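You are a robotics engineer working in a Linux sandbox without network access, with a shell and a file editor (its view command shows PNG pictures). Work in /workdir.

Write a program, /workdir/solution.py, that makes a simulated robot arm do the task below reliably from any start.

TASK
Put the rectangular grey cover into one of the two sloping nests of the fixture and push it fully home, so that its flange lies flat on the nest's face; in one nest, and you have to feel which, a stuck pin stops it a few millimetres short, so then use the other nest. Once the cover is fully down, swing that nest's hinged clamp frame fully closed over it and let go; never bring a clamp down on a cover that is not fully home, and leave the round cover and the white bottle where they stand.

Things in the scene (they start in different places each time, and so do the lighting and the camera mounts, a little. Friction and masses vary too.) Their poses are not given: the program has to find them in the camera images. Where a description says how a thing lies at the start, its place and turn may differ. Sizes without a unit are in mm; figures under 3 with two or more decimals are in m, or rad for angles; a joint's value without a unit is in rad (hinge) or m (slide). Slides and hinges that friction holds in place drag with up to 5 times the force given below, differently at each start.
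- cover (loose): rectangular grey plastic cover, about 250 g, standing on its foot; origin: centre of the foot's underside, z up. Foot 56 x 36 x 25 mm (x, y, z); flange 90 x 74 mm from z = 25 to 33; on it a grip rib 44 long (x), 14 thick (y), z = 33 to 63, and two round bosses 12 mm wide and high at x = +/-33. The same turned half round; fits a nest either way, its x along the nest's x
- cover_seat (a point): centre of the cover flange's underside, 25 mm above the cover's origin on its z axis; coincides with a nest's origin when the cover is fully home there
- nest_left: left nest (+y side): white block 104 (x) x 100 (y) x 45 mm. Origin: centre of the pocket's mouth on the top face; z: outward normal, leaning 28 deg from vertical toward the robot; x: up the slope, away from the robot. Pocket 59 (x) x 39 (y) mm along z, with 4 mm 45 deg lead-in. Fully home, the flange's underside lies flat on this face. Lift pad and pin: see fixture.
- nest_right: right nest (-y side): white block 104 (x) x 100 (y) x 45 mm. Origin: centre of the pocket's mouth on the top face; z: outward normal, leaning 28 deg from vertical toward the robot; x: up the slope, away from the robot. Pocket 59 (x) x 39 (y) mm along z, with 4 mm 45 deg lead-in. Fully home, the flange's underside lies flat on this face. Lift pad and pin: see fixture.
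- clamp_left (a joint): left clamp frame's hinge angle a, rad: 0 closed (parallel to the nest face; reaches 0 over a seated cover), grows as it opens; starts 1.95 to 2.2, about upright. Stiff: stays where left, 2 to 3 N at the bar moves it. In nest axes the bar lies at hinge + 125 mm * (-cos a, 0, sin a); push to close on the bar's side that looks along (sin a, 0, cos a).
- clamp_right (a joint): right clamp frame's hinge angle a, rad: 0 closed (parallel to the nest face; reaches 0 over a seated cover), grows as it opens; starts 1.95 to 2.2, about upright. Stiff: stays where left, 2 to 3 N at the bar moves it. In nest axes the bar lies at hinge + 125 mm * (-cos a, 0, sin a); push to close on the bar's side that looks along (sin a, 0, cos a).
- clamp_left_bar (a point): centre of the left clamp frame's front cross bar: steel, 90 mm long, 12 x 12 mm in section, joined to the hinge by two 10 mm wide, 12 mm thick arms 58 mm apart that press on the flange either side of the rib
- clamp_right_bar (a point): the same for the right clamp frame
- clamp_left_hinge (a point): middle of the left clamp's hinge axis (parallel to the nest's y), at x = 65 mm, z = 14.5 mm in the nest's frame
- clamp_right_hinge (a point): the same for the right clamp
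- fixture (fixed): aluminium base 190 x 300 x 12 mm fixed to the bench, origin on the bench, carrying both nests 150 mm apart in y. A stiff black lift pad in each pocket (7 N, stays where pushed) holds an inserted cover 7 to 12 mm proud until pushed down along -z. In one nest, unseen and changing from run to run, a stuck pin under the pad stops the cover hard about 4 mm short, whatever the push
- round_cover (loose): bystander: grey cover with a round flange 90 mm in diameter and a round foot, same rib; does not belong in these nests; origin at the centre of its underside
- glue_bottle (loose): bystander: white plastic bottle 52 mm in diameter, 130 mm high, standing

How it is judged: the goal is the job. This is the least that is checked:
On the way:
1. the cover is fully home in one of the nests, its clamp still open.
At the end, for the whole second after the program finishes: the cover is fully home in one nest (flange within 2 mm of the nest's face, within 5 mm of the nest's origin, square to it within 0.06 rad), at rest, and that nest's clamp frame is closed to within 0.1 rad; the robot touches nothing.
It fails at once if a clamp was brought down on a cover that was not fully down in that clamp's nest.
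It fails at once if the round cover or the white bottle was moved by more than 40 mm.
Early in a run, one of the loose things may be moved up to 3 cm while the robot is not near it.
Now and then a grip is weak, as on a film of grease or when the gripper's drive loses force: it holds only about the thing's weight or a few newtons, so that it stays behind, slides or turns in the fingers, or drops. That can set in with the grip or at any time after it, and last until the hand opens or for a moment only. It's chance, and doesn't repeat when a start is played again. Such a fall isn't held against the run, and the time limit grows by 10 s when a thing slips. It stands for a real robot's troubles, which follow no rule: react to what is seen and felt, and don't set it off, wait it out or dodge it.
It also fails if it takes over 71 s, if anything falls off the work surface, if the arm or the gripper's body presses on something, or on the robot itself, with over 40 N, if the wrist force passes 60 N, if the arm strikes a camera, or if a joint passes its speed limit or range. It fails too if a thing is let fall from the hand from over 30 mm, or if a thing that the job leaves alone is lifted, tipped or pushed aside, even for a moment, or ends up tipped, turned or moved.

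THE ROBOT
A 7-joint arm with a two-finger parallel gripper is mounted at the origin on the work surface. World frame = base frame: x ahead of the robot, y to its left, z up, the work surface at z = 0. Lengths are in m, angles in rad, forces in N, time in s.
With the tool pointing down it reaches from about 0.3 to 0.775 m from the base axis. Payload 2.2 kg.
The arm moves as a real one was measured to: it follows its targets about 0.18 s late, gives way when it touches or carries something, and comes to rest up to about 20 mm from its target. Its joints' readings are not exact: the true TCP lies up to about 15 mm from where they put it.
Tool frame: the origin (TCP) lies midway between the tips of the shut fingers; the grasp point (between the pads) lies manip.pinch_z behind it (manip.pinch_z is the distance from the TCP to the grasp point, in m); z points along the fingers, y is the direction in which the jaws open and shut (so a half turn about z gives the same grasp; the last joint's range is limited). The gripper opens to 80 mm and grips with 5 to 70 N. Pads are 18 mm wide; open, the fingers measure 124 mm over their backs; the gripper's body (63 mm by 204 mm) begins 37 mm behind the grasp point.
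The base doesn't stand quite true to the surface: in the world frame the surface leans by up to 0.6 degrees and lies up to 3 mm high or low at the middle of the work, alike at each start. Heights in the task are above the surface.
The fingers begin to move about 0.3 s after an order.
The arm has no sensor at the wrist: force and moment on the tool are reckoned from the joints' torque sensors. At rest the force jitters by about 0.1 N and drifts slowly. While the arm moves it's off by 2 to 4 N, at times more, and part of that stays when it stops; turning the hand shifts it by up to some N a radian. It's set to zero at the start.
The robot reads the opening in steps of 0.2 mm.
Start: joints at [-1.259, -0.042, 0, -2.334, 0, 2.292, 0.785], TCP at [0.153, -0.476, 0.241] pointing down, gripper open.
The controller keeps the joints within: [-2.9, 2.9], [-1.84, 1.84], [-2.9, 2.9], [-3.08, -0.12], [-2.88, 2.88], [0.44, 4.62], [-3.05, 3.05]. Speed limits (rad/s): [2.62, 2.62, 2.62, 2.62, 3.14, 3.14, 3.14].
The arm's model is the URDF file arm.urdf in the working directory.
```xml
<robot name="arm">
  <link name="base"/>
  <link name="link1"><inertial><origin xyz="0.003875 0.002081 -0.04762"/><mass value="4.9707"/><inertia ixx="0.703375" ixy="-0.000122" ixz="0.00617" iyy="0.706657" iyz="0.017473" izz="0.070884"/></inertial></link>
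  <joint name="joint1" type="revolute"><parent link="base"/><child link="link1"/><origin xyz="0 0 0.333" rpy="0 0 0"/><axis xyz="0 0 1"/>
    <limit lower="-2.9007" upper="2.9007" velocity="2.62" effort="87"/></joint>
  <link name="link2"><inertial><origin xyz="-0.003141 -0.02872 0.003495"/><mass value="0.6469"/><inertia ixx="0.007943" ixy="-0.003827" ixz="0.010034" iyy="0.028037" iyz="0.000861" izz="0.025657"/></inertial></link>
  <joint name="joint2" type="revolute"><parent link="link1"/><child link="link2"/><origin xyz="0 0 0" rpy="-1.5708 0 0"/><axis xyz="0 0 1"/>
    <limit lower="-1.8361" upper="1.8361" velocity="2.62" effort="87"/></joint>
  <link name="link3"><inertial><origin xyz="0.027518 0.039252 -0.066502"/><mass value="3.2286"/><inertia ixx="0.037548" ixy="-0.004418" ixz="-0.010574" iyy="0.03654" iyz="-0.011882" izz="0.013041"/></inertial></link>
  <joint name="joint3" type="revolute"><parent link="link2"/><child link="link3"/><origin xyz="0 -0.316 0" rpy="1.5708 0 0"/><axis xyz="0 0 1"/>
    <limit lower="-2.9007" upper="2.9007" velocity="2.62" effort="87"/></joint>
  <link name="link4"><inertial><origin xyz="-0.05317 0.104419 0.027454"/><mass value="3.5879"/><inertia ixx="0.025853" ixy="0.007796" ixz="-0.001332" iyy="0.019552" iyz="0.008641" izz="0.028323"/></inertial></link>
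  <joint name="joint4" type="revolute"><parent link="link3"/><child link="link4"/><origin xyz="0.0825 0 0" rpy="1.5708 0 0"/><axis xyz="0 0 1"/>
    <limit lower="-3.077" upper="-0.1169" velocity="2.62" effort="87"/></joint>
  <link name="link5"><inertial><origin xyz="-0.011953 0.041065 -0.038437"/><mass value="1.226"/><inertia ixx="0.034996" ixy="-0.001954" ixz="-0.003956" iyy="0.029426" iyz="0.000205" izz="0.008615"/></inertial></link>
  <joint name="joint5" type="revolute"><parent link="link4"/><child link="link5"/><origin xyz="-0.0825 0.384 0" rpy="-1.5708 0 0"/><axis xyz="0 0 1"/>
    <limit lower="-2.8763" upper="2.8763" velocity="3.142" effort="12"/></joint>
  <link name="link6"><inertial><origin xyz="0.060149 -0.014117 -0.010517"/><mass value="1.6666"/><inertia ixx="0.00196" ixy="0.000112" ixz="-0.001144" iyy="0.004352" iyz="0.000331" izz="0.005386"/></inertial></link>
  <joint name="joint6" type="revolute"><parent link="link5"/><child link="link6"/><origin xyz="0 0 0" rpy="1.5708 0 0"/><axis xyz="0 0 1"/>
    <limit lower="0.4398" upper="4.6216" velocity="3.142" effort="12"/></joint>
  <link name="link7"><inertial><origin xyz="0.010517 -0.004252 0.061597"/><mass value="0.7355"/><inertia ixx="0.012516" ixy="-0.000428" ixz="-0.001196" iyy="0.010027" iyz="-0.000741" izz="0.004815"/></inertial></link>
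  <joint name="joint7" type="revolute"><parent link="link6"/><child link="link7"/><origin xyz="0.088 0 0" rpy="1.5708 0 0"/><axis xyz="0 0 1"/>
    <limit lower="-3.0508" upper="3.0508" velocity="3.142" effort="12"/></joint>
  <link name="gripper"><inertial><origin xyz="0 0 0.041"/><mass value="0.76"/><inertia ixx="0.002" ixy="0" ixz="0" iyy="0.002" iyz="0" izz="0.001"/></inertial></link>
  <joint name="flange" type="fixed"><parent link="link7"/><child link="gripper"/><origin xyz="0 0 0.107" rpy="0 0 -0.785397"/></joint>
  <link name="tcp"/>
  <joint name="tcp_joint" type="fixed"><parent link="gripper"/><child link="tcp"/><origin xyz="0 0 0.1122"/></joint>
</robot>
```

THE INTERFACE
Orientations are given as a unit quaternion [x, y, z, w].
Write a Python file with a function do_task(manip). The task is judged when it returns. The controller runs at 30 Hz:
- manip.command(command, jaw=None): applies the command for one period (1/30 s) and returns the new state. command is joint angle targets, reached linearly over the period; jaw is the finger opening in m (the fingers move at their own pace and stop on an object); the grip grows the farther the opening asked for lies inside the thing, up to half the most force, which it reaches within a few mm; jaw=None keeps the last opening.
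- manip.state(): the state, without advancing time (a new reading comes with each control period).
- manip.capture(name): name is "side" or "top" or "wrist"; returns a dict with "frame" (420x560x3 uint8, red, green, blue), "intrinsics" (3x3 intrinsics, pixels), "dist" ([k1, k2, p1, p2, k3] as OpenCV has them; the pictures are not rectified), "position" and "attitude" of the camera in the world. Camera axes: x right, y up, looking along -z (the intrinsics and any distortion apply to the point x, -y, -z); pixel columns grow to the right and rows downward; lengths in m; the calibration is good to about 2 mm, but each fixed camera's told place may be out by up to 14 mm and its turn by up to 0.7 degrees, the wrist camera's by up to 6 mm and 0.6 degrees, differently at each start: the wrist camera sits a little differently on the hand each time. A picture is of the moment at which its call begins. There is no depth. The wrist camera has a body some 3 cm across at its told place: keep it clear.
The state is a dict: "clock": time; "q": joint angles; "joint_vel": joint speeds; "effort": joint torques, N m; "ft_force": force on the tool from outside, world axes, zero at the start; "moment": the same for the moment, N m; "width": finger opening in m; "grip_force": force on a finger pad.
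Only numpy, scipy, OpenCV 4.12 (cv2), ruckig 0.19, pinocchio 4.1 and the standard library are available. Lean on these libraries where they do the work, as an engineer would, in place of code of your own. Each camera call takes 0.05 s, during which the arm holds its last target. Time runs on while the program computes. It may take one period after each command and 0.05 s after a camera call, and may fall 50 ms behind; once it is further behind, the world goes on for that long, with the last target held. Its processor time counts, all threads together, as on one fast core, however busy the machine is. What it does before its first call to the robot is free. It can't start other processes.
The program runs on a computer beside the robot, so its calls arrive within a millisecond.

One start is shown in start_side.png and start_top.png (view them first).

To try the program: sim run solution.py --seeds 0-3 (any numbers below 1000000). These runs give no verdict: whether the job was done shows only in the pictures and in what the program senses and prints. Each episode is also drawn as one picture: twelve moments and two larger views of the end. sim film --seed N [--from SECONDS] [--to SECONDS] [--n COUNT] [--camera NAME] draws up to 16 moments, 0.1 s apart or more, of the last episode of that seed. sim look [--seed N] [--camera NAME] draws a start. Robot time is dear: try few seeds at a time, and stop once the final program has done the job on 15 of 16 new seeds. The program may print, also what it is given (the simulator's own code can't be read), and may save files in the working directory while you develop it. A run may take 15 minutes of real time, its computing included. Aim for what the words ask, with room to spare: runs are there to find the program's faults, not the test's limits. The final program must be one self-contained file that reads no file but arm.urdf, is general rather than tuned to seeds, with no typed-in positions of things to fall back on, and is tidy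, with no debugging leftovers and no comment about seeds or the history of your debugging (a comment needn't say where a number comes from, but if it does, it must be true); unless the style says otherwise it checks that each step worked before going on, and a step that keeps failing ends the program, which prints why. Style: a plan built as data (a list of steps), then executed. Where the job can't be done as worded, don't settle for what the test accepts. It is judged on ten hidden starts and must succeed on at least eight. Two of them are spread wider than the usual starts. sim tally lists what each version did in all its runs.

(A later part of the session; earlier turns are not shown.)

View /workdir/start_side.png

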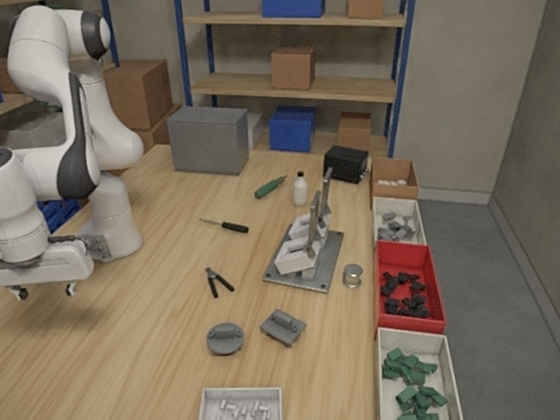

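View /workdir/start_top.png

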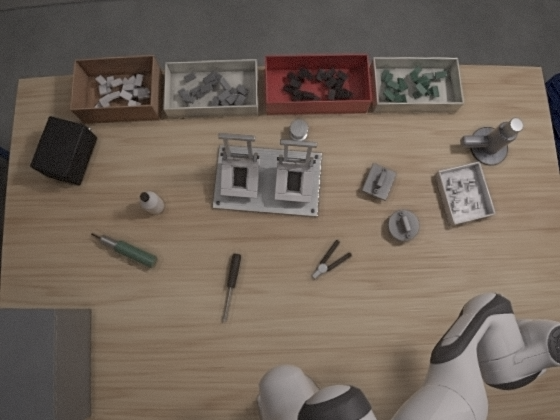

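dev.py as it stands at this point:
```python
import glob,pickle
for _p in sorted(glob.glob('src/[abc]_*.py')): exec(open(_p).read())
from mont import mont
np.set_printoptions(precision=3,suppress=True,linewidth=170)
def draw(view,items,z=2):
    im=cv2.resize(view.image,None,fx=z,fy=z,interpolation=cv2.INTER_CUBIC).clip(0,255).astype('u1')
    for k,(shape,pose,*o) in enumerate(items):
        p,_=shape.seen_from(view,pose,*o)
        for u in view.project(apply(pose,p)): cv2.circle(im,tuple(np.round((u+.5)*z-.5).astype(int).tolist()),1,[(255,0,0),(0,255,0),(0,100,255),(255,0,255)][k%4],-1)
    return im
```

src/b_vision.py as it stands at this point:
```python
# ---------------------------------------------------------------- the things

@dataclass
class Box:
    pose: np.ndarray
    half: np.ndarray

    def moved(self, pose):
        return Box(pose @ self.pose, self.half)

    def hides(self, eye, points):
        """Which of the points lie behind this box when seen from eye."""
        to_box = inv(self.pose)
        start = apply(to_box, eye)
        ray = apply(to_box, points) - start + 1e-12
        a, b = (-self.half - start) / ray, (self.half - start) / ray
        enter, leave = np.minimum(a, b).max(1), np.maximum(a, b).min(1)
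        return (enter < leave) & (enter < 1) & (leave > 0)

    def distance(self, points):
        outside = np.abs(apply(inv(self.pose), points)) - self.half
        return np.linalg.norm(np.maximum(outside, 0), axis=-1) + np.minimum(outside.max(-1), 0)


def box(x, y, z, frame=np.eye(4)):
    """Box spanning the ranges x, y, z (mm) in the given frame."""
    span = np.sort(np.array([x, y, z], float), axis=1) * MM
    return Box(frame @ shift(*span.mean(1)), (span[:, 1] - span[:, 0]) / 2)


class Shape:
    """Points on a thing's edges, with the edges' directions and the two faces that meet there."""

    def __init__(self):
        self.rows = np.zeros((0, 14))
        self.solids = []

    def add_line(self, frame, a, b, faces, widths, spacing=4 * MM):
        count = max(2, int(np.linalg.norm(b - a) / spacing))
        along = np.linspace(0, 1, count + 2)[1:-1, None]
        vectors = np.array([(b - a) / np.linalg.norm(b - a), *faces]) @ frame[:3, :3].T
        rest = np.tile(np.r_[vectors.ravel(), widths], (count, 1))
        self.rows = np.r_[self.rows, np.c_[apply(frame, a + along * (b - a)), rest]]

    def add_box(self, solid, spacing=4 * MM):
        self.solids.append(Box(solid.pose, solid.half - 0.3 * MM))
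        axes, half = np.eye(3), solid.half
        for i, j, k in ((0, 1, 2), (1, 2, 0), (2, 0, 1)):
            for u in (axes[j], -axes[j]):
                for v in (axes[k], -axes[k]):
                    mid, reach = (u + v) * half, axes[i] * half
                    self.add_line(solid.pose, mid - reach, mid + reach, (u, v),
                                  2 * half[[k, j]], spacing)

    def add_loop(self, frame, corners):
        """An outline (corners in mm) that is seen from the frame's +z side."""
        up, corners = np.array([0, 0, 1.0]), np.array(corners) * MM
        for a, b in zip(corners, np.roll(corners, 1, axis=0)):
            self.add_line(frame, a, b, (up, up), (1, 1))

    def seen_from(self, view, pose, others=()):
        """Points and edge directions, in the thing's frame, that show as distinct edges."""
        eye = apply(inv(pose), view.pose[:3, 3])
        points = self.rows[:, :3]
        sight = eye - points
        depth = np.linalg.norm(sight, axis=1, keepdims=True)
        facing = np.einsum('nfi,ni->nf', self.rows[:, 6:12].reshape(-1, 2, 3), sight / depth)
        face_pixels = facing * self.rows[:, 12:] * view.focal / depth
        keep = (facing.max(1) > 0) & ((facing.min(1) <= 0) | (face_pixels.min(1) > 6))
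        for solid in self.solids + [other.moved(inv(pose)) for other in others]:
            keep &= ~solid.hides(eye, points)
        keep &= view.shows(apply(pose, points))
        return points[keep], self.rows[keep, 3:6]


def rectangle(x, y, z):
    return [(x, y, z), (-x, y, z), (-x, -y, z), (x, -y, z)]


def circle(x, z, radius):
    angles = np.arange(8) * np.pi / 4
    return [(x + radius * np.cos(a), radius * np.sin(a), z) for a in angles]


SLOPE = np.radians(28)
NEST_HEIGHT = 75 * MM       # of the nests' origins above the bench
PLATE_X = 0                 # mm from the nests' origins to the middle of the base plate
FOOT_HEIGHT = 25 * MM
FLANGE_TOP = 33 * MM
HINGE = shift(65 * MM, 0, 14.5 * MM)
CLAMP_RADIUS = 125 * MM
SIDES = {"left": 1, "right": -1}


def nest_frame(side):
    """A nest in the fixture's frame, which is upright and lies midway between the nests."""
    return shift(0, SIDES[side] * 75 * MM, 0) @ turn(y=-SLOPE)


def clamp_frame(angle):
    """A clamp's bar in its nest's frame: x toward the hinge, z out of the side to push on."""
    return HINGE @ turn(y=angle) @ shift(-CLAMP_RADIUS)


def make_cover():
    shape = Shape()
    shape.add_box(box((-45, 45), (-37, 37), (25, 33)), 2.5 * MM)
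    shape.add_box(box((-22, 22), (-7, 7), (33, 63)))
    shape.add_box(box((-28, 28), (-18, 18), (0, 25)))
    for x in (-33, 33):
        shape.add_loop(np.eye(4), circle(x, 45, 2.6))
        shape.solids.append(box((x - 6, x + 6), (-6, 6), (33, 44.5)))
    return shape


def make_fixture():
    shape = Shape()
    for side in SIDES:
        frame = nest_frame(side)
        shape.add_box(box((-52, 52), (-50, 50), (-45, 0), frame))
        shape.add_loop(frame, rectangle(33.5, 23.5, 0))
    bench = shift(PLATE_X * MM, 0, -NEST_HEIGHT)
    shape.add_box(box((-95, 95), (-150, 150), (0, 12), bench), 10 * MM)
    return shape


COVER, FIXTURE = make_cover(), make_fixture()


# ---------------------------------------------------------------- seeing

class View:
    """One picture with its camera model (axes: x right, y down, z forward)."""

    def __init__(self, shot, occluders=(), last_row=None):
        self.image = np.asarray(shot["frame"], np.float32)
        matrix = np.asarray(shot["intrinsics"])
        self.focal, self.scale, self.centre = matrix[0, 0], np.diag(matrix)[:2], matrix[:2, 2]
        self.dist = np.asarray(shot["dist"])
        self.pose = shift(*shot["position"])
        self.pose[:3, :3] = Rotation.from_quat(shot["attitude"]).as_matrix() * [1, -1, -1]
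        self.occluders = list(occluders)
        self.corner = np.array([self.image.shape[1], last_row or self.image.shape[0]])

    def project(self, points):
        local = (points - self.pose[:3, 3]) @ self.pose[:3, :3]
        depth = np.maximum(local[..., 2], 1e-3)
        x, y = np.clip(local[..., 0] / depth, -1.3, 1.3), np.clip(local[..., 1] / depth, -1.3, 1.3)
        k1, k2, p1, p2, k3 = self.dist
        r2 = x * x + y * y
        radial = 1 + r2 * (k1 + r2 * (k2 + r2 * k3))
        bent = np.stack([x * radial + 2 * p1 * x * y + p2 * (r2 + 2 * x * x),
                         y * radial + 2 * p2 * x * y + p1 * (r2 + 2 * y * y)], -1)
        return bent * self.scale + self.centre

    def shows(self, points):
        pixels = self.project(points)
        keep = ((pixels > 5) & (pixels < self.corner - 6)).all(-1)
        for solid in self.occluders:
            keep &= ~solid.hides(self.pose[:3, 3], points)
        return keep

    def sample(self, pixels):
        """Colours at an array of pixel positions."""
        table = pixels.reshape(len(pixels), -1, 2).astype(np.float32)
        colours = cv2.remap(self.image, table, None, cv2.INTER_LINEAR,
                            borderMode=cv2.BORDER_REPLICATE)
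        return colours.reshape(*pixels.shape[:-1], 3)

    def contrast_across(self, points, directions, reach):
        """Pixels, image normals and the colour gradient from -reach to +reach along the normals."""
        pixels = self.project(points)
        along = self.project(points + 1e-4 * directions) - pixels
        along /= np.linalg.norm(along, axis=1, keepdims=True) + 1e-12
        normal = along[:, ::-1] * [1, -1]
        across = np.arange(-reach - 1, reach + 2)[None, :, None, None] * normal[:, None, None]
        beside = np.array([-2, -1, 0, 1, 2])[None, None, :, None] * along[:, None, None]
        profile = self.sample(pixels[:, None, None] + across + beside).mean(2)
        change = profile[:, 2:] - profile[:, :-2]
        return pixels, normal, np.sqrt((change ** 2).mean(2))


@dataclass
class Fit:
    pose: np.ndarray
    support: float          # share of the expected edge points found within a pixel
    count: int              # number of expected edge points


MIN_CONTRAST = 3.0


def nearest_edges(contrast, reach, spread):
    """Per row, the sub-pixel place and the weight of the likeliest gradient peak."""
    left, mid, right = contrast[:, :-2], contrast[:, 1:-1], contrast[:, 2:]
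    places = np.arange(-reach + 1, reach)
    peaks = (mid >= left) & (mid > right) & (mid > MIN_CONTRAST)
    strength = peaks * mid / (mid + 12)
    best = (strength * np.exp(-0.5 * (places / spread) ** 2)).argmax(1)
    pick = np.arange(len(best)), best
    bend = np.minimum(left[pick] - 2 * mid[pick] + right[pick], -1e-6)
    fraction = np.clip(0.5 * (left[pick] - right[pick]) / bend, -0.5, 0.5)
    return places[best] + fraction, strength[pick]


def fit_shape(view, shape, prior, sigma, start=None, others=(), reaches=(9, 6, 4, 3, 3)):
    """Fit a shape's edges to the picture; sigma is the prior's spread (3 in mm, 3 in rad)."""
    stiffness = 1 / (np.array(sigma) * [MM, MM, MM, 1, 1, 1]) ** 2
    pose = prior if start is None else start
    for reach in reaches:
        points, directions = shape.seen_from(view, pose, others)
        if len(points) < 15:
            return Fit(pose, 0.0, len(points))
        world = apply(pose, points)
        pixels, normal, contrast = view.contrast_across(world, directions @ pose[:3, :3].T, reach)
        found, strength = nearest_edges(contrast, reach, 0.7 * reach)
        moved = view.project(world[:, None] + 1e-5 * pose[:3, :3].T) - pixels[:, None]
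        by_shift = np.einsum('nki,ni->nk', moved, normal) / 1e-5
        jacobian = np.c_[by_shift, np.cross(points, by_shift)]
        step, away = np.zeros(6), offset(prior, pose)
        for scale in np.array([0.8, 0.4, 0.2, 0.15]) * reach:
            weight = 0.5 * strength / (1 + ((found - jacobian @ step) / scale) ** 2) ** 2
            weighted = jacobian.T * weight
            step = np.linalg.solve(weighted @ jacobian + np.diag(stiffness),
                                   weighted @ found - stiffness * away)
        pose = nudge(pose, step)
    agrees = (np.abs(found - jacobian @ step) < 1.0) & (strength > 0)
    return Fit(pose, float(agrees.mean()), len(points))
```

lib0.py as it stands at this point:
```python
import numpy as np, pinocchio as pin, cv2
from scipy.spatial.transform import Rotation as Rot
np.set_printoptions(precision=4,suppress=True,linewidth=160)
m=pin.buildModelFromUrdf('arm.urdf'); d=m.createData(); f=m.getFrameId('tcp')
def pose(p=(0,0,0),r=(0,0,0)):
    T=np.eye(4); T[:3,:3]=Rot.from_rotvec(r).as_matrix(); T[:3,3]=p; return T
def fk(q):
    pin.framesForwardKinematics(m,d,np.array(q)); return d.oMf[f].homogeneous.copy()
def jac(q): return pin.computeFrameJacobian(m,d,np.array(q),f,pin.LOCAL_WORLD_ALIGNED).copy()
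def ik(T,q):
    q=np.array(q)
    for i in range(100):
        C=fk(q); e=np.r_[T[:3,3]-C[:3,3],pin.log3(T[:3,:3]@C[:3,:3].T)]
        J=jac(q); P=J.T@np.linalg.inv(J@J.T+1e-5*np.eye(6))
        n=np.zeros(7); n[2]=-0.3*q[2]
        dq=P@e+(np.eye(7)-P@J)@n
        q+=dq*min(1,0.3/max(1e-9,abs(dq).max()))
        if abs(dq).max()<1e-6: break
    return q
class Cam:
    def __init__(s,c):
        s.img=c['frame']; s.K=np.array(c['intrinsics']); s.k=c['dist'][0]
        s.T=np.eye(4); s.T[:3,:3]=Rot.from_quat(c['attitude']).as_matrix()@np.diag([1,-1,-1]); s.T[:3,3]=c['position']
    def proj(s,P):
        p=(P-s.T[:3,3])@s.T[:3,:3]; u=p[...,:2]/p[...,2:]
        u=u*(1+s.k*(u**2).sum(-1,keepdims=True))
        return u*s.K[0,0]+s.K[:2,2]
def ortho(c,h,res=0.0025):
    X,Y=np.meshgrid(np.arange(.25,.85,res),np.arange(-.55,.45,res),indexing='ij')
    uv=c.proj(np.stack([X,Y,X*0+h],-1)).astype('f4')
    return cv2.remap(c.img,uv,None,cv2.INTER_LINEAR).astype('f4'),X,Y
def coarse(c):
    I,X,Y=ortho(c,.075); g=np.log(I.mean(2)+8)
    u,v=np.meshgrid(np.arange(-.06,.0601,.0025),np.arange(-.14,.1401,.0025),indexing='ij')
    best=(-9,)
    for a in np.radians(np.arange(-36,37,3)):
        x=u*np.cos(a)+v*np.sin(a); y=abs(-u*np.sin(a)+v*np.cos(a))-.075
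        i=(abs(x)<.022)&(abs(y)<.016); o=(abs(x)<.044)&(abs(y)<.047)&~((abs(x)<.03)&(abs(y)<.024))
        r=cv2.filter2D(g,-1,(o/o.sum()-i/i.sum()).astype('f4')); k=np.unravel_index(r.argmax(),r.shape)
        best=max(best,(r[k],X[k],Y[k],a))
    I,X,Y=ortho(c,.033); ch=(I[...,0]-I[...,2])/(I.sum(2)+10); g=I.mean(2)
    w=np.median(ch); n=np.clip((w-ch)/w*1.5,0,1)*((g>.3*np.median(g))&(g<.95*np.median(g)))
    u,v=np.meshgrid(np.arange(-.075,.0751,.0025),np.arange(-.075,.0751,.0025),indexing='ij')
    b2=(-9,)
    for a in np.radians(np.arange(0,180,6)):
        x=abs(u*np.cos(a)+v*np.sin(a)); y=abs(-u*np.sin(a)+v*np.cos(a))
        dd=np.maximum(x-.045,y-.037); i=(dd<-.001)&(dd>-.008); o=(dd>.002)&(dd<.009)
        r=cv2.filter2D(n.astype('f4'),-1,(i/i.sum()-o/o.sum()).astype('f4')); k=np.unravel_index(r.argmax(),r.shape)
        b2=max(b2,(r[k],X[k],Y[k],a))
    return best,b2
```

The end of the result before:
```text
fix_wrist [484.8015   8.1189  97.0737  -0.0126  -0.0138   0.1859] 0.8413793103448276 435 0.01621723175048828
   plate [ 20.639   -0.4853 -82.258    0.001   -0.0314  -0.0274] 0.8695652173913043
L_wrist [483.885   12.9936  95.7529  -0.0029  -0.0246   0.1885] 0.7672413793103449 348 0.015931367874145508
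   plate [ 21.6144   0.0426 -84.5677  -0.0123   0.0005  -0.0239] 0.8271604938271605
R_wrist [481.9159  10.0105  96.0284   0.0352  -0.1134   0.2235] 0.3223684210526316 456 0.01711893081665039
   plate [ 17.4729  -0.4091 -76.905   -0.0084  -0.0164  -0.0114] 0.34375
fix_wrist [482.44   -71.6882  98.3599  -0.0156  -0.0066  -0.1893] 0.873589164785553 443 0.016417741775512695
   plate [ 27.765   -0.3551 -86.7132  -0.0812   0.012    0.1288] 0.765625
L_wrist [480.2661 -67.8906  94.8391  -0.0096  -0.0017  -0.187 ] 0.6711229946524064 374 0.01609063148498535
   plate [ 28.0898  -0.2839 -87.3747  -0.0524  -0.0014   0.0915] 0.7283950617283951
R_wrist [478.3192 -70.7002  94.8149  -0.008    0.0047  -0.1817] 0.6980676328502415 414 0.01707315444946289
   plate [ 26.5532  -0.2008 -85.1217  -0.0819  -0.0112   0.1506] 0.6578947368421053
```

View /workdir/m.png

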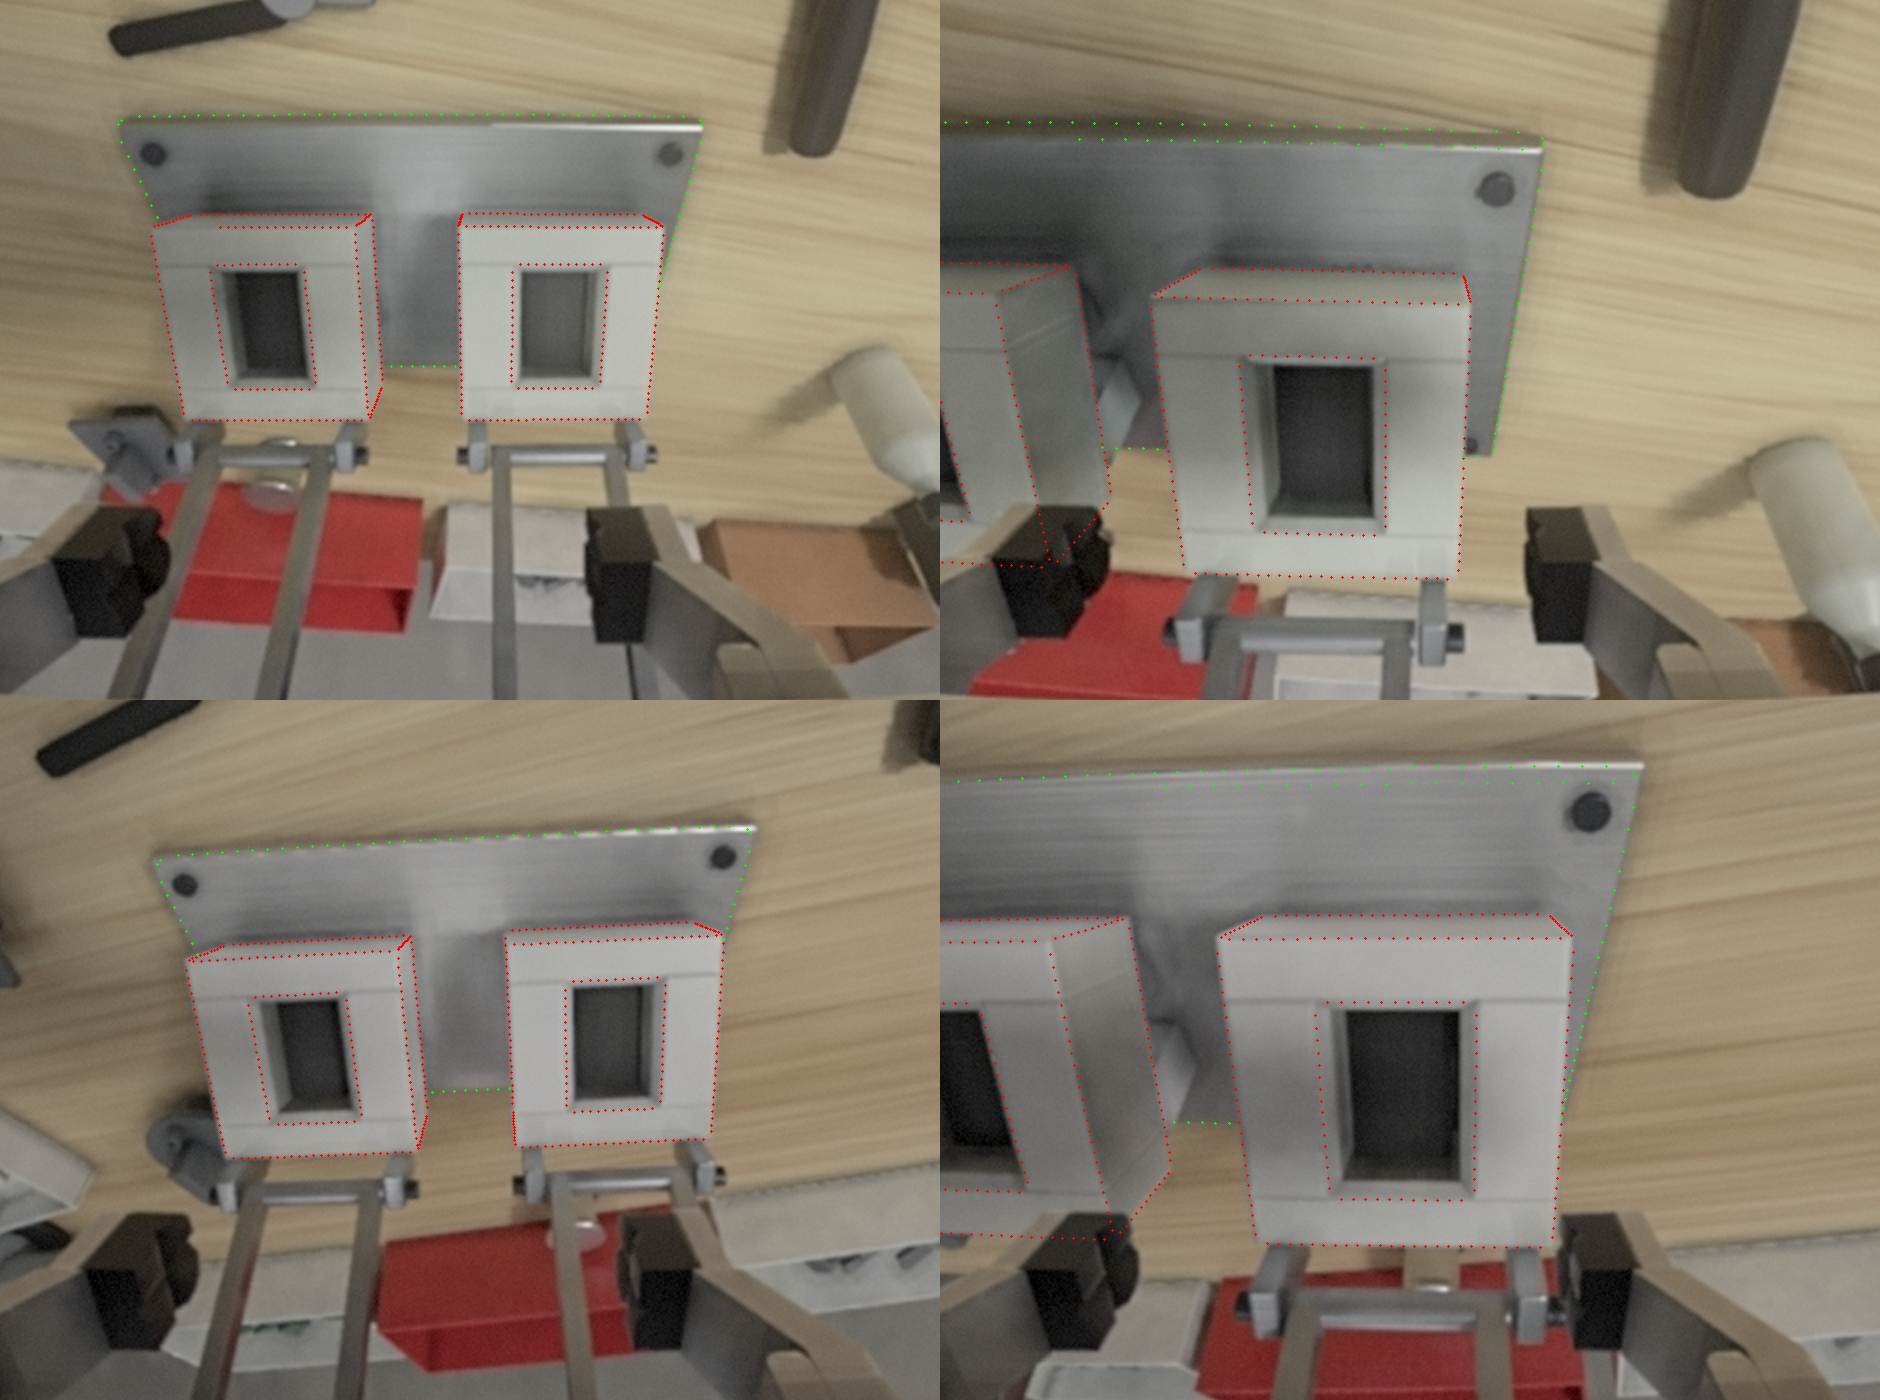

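```bash
cd /workdir; mkdir -p looks; time (for s in $(seq 0 47); do p=$(sim look --seed $s --camera top | awk '{print $2}'); mv $p looks/top_$s.png; done)
python - <<'E'
import re
s=open('src/b_vision.py').read()
s=s.replace('''NEST_HEIGHT = 75 * MM       # of the nests' origins above the bench
PLATE_X = 0                 # mm from the nests' origins to the middle of the base plate
''','''NEST_HEIGHT = 86 * MM       # of the nests' origins above the bench
PLATE = box((-72, 118), (-150, 150), (-86, -74))       # in the fixture's frame
''')
s=s.replace('''        shape.add_loop(frame, rectangle(33.5, 23.5, 0))
    bench = shift(PLATE_X * MM, 0, -NEST_HEIGHT)
    shape.add_box(box((-95, 95), (-150, 150), (0, 12), bench), 10 * MM)
''','''        shape.solids[-1] = box((-51.7, 51.7), (-49.7, 49.7), (-44.7, -4.5), frame)
        shape.add_loop(frame, rectangle(33.5, 23.5, 0))
        shape.add_loop(frame, rectangle(29.5, 19.5, -4))
''')
s=s.replace('''        self.occluders = list(occluders)
''','''        self.occluders = list(occluders)
        self._edge_map = None
''')
s=s.replace('''

@dataclass
class Fit:''','''
    def edge_map(self):
        """Blurred edge directions as (cos, sin) of the doubled angle of the normal."""
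        if self._edge_map is None:
            smooth = cv2.GaussianBlur(self.image, (0, 0), 1.0)
            gx = cv2.Sobel(smooth, -1, 1, 0, scale=0.125)
            gy = cv2.Sobel(smooth, -1, 0, 1, scale=0.125)
            xx, yy, xy = (cv2.transform(p, np.ones((1, 3))) for p in (gx * gx, gy * gy, gx * gy))
            size = xx + yy + 30
            self._edge_map = cv2.GaussianBlur(cv2.merge([(xx - yy) / size, 2 * xy / size]),
                                              (0, 0), 2.0)
        return self._edge_map


@dataclass
class Fit:''')
s+='''def grid(x_range, y_range, cell):
    return np.meshgrid(np.arange(*x_range, cell), np.arange(*y_range, cell), indexing="ij")


def search_shape(view, shape, guesses, span, sigma, others=(), tries=4):
    """Slide each guessed pose over the bench by up to span, then fit from the best places."""
    dx, dy = (d.ravel() for d in grid((-span, span + MM), (-span, span + MM), 4 * MM))
    slides = np.c_[dx, dy, 0 * dx]
    found = []
    for guess in guesses:
        points, directions = shape.seen_from(view, guess, others)
        if len(points) < 15:
            continue
        skip = max(1, len(points) // 80)
        world, tangent = apply(guess, points[::skip]), directions[::skip] @ guess[:3, :3].T
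        along = view.project(world + 1e-4 * tangent) - view.project(world)
        angle = 2 * np.arctan2(along[:, 1], along[:, 0])
        pixels = view.project(world + slides[:, None]).astype(np.float32)
        edges = cv2.remap(view.edge_map(), pixels, None, cv2.INTER_LINEAR)
        score = -(edges[..., 0] @ np.cos(angle) + edges[..., 1] @ np.sin(angle)) / len(world)
        for _ in range(2):
            best = score.argmax()
            found.append((score[best], shift(*slides[best]) @ guess))
            score[np.linalg.norm(slides - slides[best], axis=1) < 10 * MM] = -1
    found.sort(key=lambda item: -item[0])
    fits = [fit_shape(view, shape, pose, sigma, others=others) for _, pose in found[:tries]]
    return max(fits, key=lambda fit: fit.support, default=Fit(guesses[0], 0.0, 0))


CELL = 2.5 * MM


def plan_view(view, height, x_range, y_range):
    """The picture as a map of the level plane at the given height, and the map's points."""
    x, y = grid(x_range, y_range, CELL)
    points = np.stack([x, y, np.full_like(x, height)], -1)
    return view.sample(view.project(points)), points


def turned_grid(half_x, half_y, angle):
    u, v = grid((-half_x, half_x + MM), (-half_y, half_y + MM), CELL)
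    cos, sin = np.cos(angle), np.sin(angle)
    return (u * cos + v * sin) / MM, (v * cos - u * sin) / MM


def contrast_with(image, plus, minus):
    """Everywhere: the image's mean under the mask plus less its mean under the mask minus."""
    return cv2.filter2D(image, -1, (plus / plus.sum() - minus / minus.sum()).astype(np.float32))


def greyness(colours):
    """0 on the bench's wood, 1 on colourless things."""
    tint = (colours[..., 0] - colours[..., 2]) / (colours.sum(-1) + 10)
    wood = np.percentile(tint, 70)
    return np.clip(1.8 * (wood - tint) / wood - 0.3, 0, 1).astype(np.float32)


def spot_fixture(view):
    """Rough pose of the fixture: two dark pockets in bright, colourless blocks."""
    colours, points = plan_view(view, NEST_HEIGHT - 5 * MM, (0.3, 0.8), (-0.42, 0.42))
    brightness = np.log(colours.mean(-1) + 8)
    grey = greyness(colours)
    best_score, best = 0.25, None
    for angle in np.radians(np.arange(-40, 41, 4)):
        x, y = turned_grid(0.1, 0.14, angle)
        scores = []
        for side in SIDES.values():
            u, v = np.abs(x), np.abs(y - 75 * side)
            block = (u < 44) & (v < 47) & ((u > 30) | (v > 24))
            scores.append(contrast_with(brightness, block, (u < 20) & (v < 15)))
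        score = np.minimum(*scores) * cv2.blur(grey, (90, 36))
        cell = np.unravel_index(score.argmax(), score.shape)
        if score[cell] > best_score:
            best_score, best = score[cell], shift(*points[cell][:2], NEST_HEIGHT) @ turn(z=angle)
    if best is None:
        raise StepFailed("the top camera does not show the fixture")
    return best


def spot_covers(view, x_range, y_range, fixture):
    """Rough poses of grey patches with the flange's outline, the likeliest first."""
    colours, points = plan_view(view, FLANGE_TOP, x_range, y_range)
    level = colours.mean(-1) / np.median(colours.mean(-1))
    grey = greyness(colours) * np.clip(np.minimum(level - 0.15, 1.15 - level) * 8, 0, 1)
    grey[PLATE.moved(fixture @ shift(z=FLANGE_TOP - 6 * MM)).distance(points) < 4 * MM] = 0
    radius = np.hypot(*turned_grid(0.07, 0.07, 0))
    as_round = contrast_with(grey, (radius > 37) & (radius < 44), (radius > 47) & (radius < 54))
    angles = np.radians(np.arange(0, 180, 7.5))
    scores = []
    for angle in angles:
        x, y = turned_grid(0.07, 0.07, angle)
        rim = np.maximum(np.abs(x) - 45, np.abs(y) - 37)
        scores.append(contrast_with(grey, (rim > -8) & (rim < -1), (rim > 2) & (rim < 9)))
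    score, which = np.max(scores, 0), np.argmax(scores, 0)
    score *= cv2.blur(grey, (20, 20))
    found = []
    while len(found) < 4 and score.max() > 0.25:
        cell = np.unravel_index(score.argmax(), score.shape)
        near = np.linalg.norm(points - points[cell], axis=-1)
        rating = score[cell] - 2 * max(0, as_round[near < 8 * MM].max() - score[cell])
        found.append((rating, shift(*points[cell][:2]) @ turn(z=angles[which[cell]])))
        score[near < 60 * MM] = 0
    return [pose for _, pose in sorted(found, key=lambda item: -item[0])]


'''
open('src/b_vision.py','w').write(s)
E
cat > t2.py <<'E'
from dev import *
import time
src=open('src/b_vision.py').read().replace("    return [pose for _, pose in sorted(found","    print('   ',np.array([r for r,_ in found]),end=' ')\n    return [pose for _, pose in sorted(found").replace("    return best\n","    print('%.2f'%best_score,end=' ')\n    return best\n"); exec(src)
c=pickle.load(open(sorted(glob.glob('d/start*'))[0],'rb'))['top']; ims=[]
for s in range(48):
    c['frame']=cv2.imread(f'looks/top_{s}.png')[...,::-1]; v=View(c); t=time.time(); print(s,end=' ')
    F=spot_fixture(v); C=spot_covers(v,(.25,.78),(-.52,.45),F); print(F[:2,3],round(heading(F),2),C[0][:2,3],(inv(F)@C[0])[:2,3],round(time.time()-t,2))
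    ims.append(draw(v,[(FIXTURE,F),(COVER,C[0])],1)[90:330,90:480])
mont(ims[:24],4,'m.png'); mont(ims[24:],4,'m2.png')
E
python t2.py
```

View /workdir/m.png

View /workdir/m2.png

```text
0 1.19     [0.732 0.019 0.36  0.335] [ 0.478 -0.067] -0.21 [ 0.365 -0.32 ] [-0.058 -0.27 ] 1.4
1 1.09     [0.751 0.212 0.401 0.309] [0.475 0.005] 0.21 [ 0.698 -0.183] [ 0.179 -0.23 ] 1.29
2 1.37     [0.661 0.252 0.402 0.379] [0.63 0.06] -0.21 [ 0.545 -0.215] [-0.026 -0.287] 1.26
3 1.21     [0.855 0.074 0.428 0.342] [ 0.618 -0.052] -0.07 [ 0.563 -0.27 ] [-0.04  -0.221] 1.27
4 1.07     [0.736 0.162 0.391 0.379] [0.573 0.15 ] -0.28 [ 0.405 -0.215] [-0.06  -0.397] 1.27
5 1.29     [0.802 0.123 0.418 0.293] [0.503 0.168] -0.07 [ 0.595 -0.145] [ 0.114 -0.305] 1.25
6 0.44     [0.793 0.072 0.355 0.352] [0.513 0.06 ] -0.0 [ 0.465 -0.18 ] [-0.047 -0.24 ] 1.34
7 1.43     [0.756 0.109 0.423 0.423] [0.505 0.018] -0.21 [ 0.438 -0.403] [ 0.021 -0.425] 1.23
8 0.93     [0.881 0.034] [0.553 0.045] 0.07 [ 0.46 -0.22] [-0.111 -0.258] 1.23
9 1.35     [0.648 0.222 0.368 0.323] [ 0.603 -0.047] 0.07 [ 0.545 -0.373] [-0.08 -0.32] 1.25
10 0.54     [0.713 0.105 0.389 0.368] [0.643 0.045] -0.14 [ 0.54  -0.203] [-0.067 -0.259] 1.22
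11 1.08     [0.767 0.067 0.004] [0.585 0.068] -0.21 [ 0.49  -0.383] [ 0.001 -0.46 ] 1.25
12 1.29     [0.724 0.142] [0.52 0.2 ] -0.14 [ 0.405 -0.203] [-0.058 -0.415] 1.22
13 1.01     [0.676 0.088 0.334 0.281] [0.608 0.025] -0.14 [ 0.403 -0.32 ] [-0.155 -0.37 ] 1.28
14 1.22     [0.867 0.118 0.157] [0.523 0.16 ] 0.07 [ 0.545 -0.203] [-0.003 -0.363] 1.21
15 0.82     [ 0.717 -0.155] [0.545 0.175] -0.21 [ 0.453 -0.343] [ 0.017 -0.525] 1.2
16 1.31     [0.844 0.097] [ 0.568 -0.005] -0.21 [ 0.39  -0.245] [-0.124 -0.272] 1.21
17 0.86     [0.735 0.156 0.385 0.306] [ 0.578 -0.005] -0.07 [ 0.45 -0.28] [-0.108 -0.283] 1.22
18 0.61     [0.809 0.019 0.444 0.408] [0.6  0.11] -0.21 [ 0.433 -0.33 ] [-0.072 -0.465] 1.22
19 1.04     [0.68  0.177 0.264] [0.523 0.05 ] -0.21 [ 0.65  -0.265] [ 0.19  -0.282] 1.22
20 1.18     [0.478 0.087 0.098] [0.493 0.093] -0.0 [ 0.38  -0.398] [-0.113 -0.49 ] 1.21
21 0.83     [0.651 0.198 0.369 0.368] [ 0.43  -0.022] -0.14 [ 0.638 -0.308] [ 0.245 -0.253] 1.22
22 1.46     [0.73  0.078 0.444 0.322] [0.558 0.028] 0.07 [ 0.698 -0.223] [ 0.122 -0.259] 1.21
23 1.39     [0.746 0.086 0.31  0.266] [ 0.638 -0.005] -0.21 [ 0.448 -0.163] [-0.153 -0.194] 1.21
24 1.03     [0.761 0.051 0.493 0.381] [ 0.46  -0.025] -0.07 [ 0.465 -0.383] [ 0.03  -0.356] 1.22
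25 0.85     [0.677 0.065 0.267] [ 0.625 -0.102] -0.07 [ 0.488 -0.38 ] [-0.118 -0.286] 1.21
26 0.52     [0.738 0.214 0.341 0.33 ] [0.653 0.038] -0.0 [ 0.65  -0.173] [-0.002 -0.21 ] 1.22
27 1.41     [ 0.824 -0.038  0.37   0.207] [0.563 0.115] -0.14 [ 0.485 -0.178] [-0.036 -0.3  ] 1.21
28 1.44     [0.813 0.09  0.388 0.344] [0.53 0.05] -0.21 [ 0.623 -0.31 ] [ 0.165 -0.333] 1.22
29 1.30     [0.738 0.07  0.479 0.255] [0.6  0.03] -0.07 [ 0.545 -0.258] [-0.035 -0.291] 1.23
30 1.13     [0.831 0.051] [ 0.493 -0.04 ] 0.07 [ 0.598 -0.323] [ 0.085 -0.289] 1.22
31 0.93     [0.64  0.212 0.249 0.276] [0.538 0.05 ] 0.07 [ 0.35  -0.363] [-0.216 -0.398] 1.21
32 1.27     [0.758 0.057 0.222 0.332] [0.533 0.05 ] -0.07 [ 0.57  -0.343] [ 0.065 -0.389] 1.22
33 0.95     [0.794 0.031 0.49  0.42 ] [ 0.525 -0.015] -0.14 [ 0.488 -0.318] [ 0.005 -0.305] 1.22
34 0.73     [0.128 0.27 ] [0.513 0.043] -0.0 [ 0.378 -0.265] [-0.135 -0.308] 1.23
35 0.62     [0.648 0.103 0.379 0.366] [0.41  0.128] 0.14 [ 0.583 -0.38 ] [ 0.1   -0.527] 1.21
36 0.82     [0.797 0.106 0.171] [0.608 0.023] -0.07 [ 0.62  -0.283] [ 0.034 -0.303] 1.25
37 1.37     [0.792 0.052 0.435 0.322] [0.45 0.03] 0.14 [ 0.4   -0.455] [-0.117 -0.473] 1.23
38 0.84     [0.682 0.082 0.31 ] [ 0.578 -0.042] 0.07 [ 0.375 -0.403] [-0.227 -0.345] 1.35
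39 1.25     [0.774 0.077] [0.623 0.068] -0.07 [ 0.555 -0.23 ] [-0.047 -0.301] 1.21
40 0.96     [0.619 0.181 0.375 0.374] [0.445 0.185] -0.21 [ 0.603 -0.32 ] [ 0.259 -0.461] 1.22
41 0.38     [0.111 0.359 0.141 0.188] [ 0.65  -0.012] 0.07 [ 0.595 -0.498] [-0.089 -0.48 ] 1.22
42 0.77     [ 0.543 -0.014  0.316] [0.608 0.06 ] 0.07 [ 0.478 -0.178] [-0.146 -0.228] 1.21
43 1.11     [0.867 0.049 0.348 0.329] [0.435 0.083] 0.14 [ 0.618 -0.255] [ 0.134 -0.36 ] 1.2
44 1.27     [0.778 0.024 0.354 0.323] [0.483 0.153] 0.07 [ 0.548 -0.29 ] [ 0.034 -0.446] 1.19
45 0.91     [0.819 0.068 0.361 0.291] [0.5   0.013] 0.14 [ 0.598 -0.315] [ 0.051 -0.338] 1.2
46 0.50     [ 0.62  -0.     0.412  0.325] [0.495 0.043] 0.07 [ 0.368 -0.403] [-0.158 -0.435] 1.22
47 1.33     [0.78  0.07  0.371 0.361] [0.583 0.105] -0.14 [ 0.628 -0.235] [ 0.092 -0.33 ] 1.2

real	2m46.636s
user	0m1.796s
sys	0m1.075s
```

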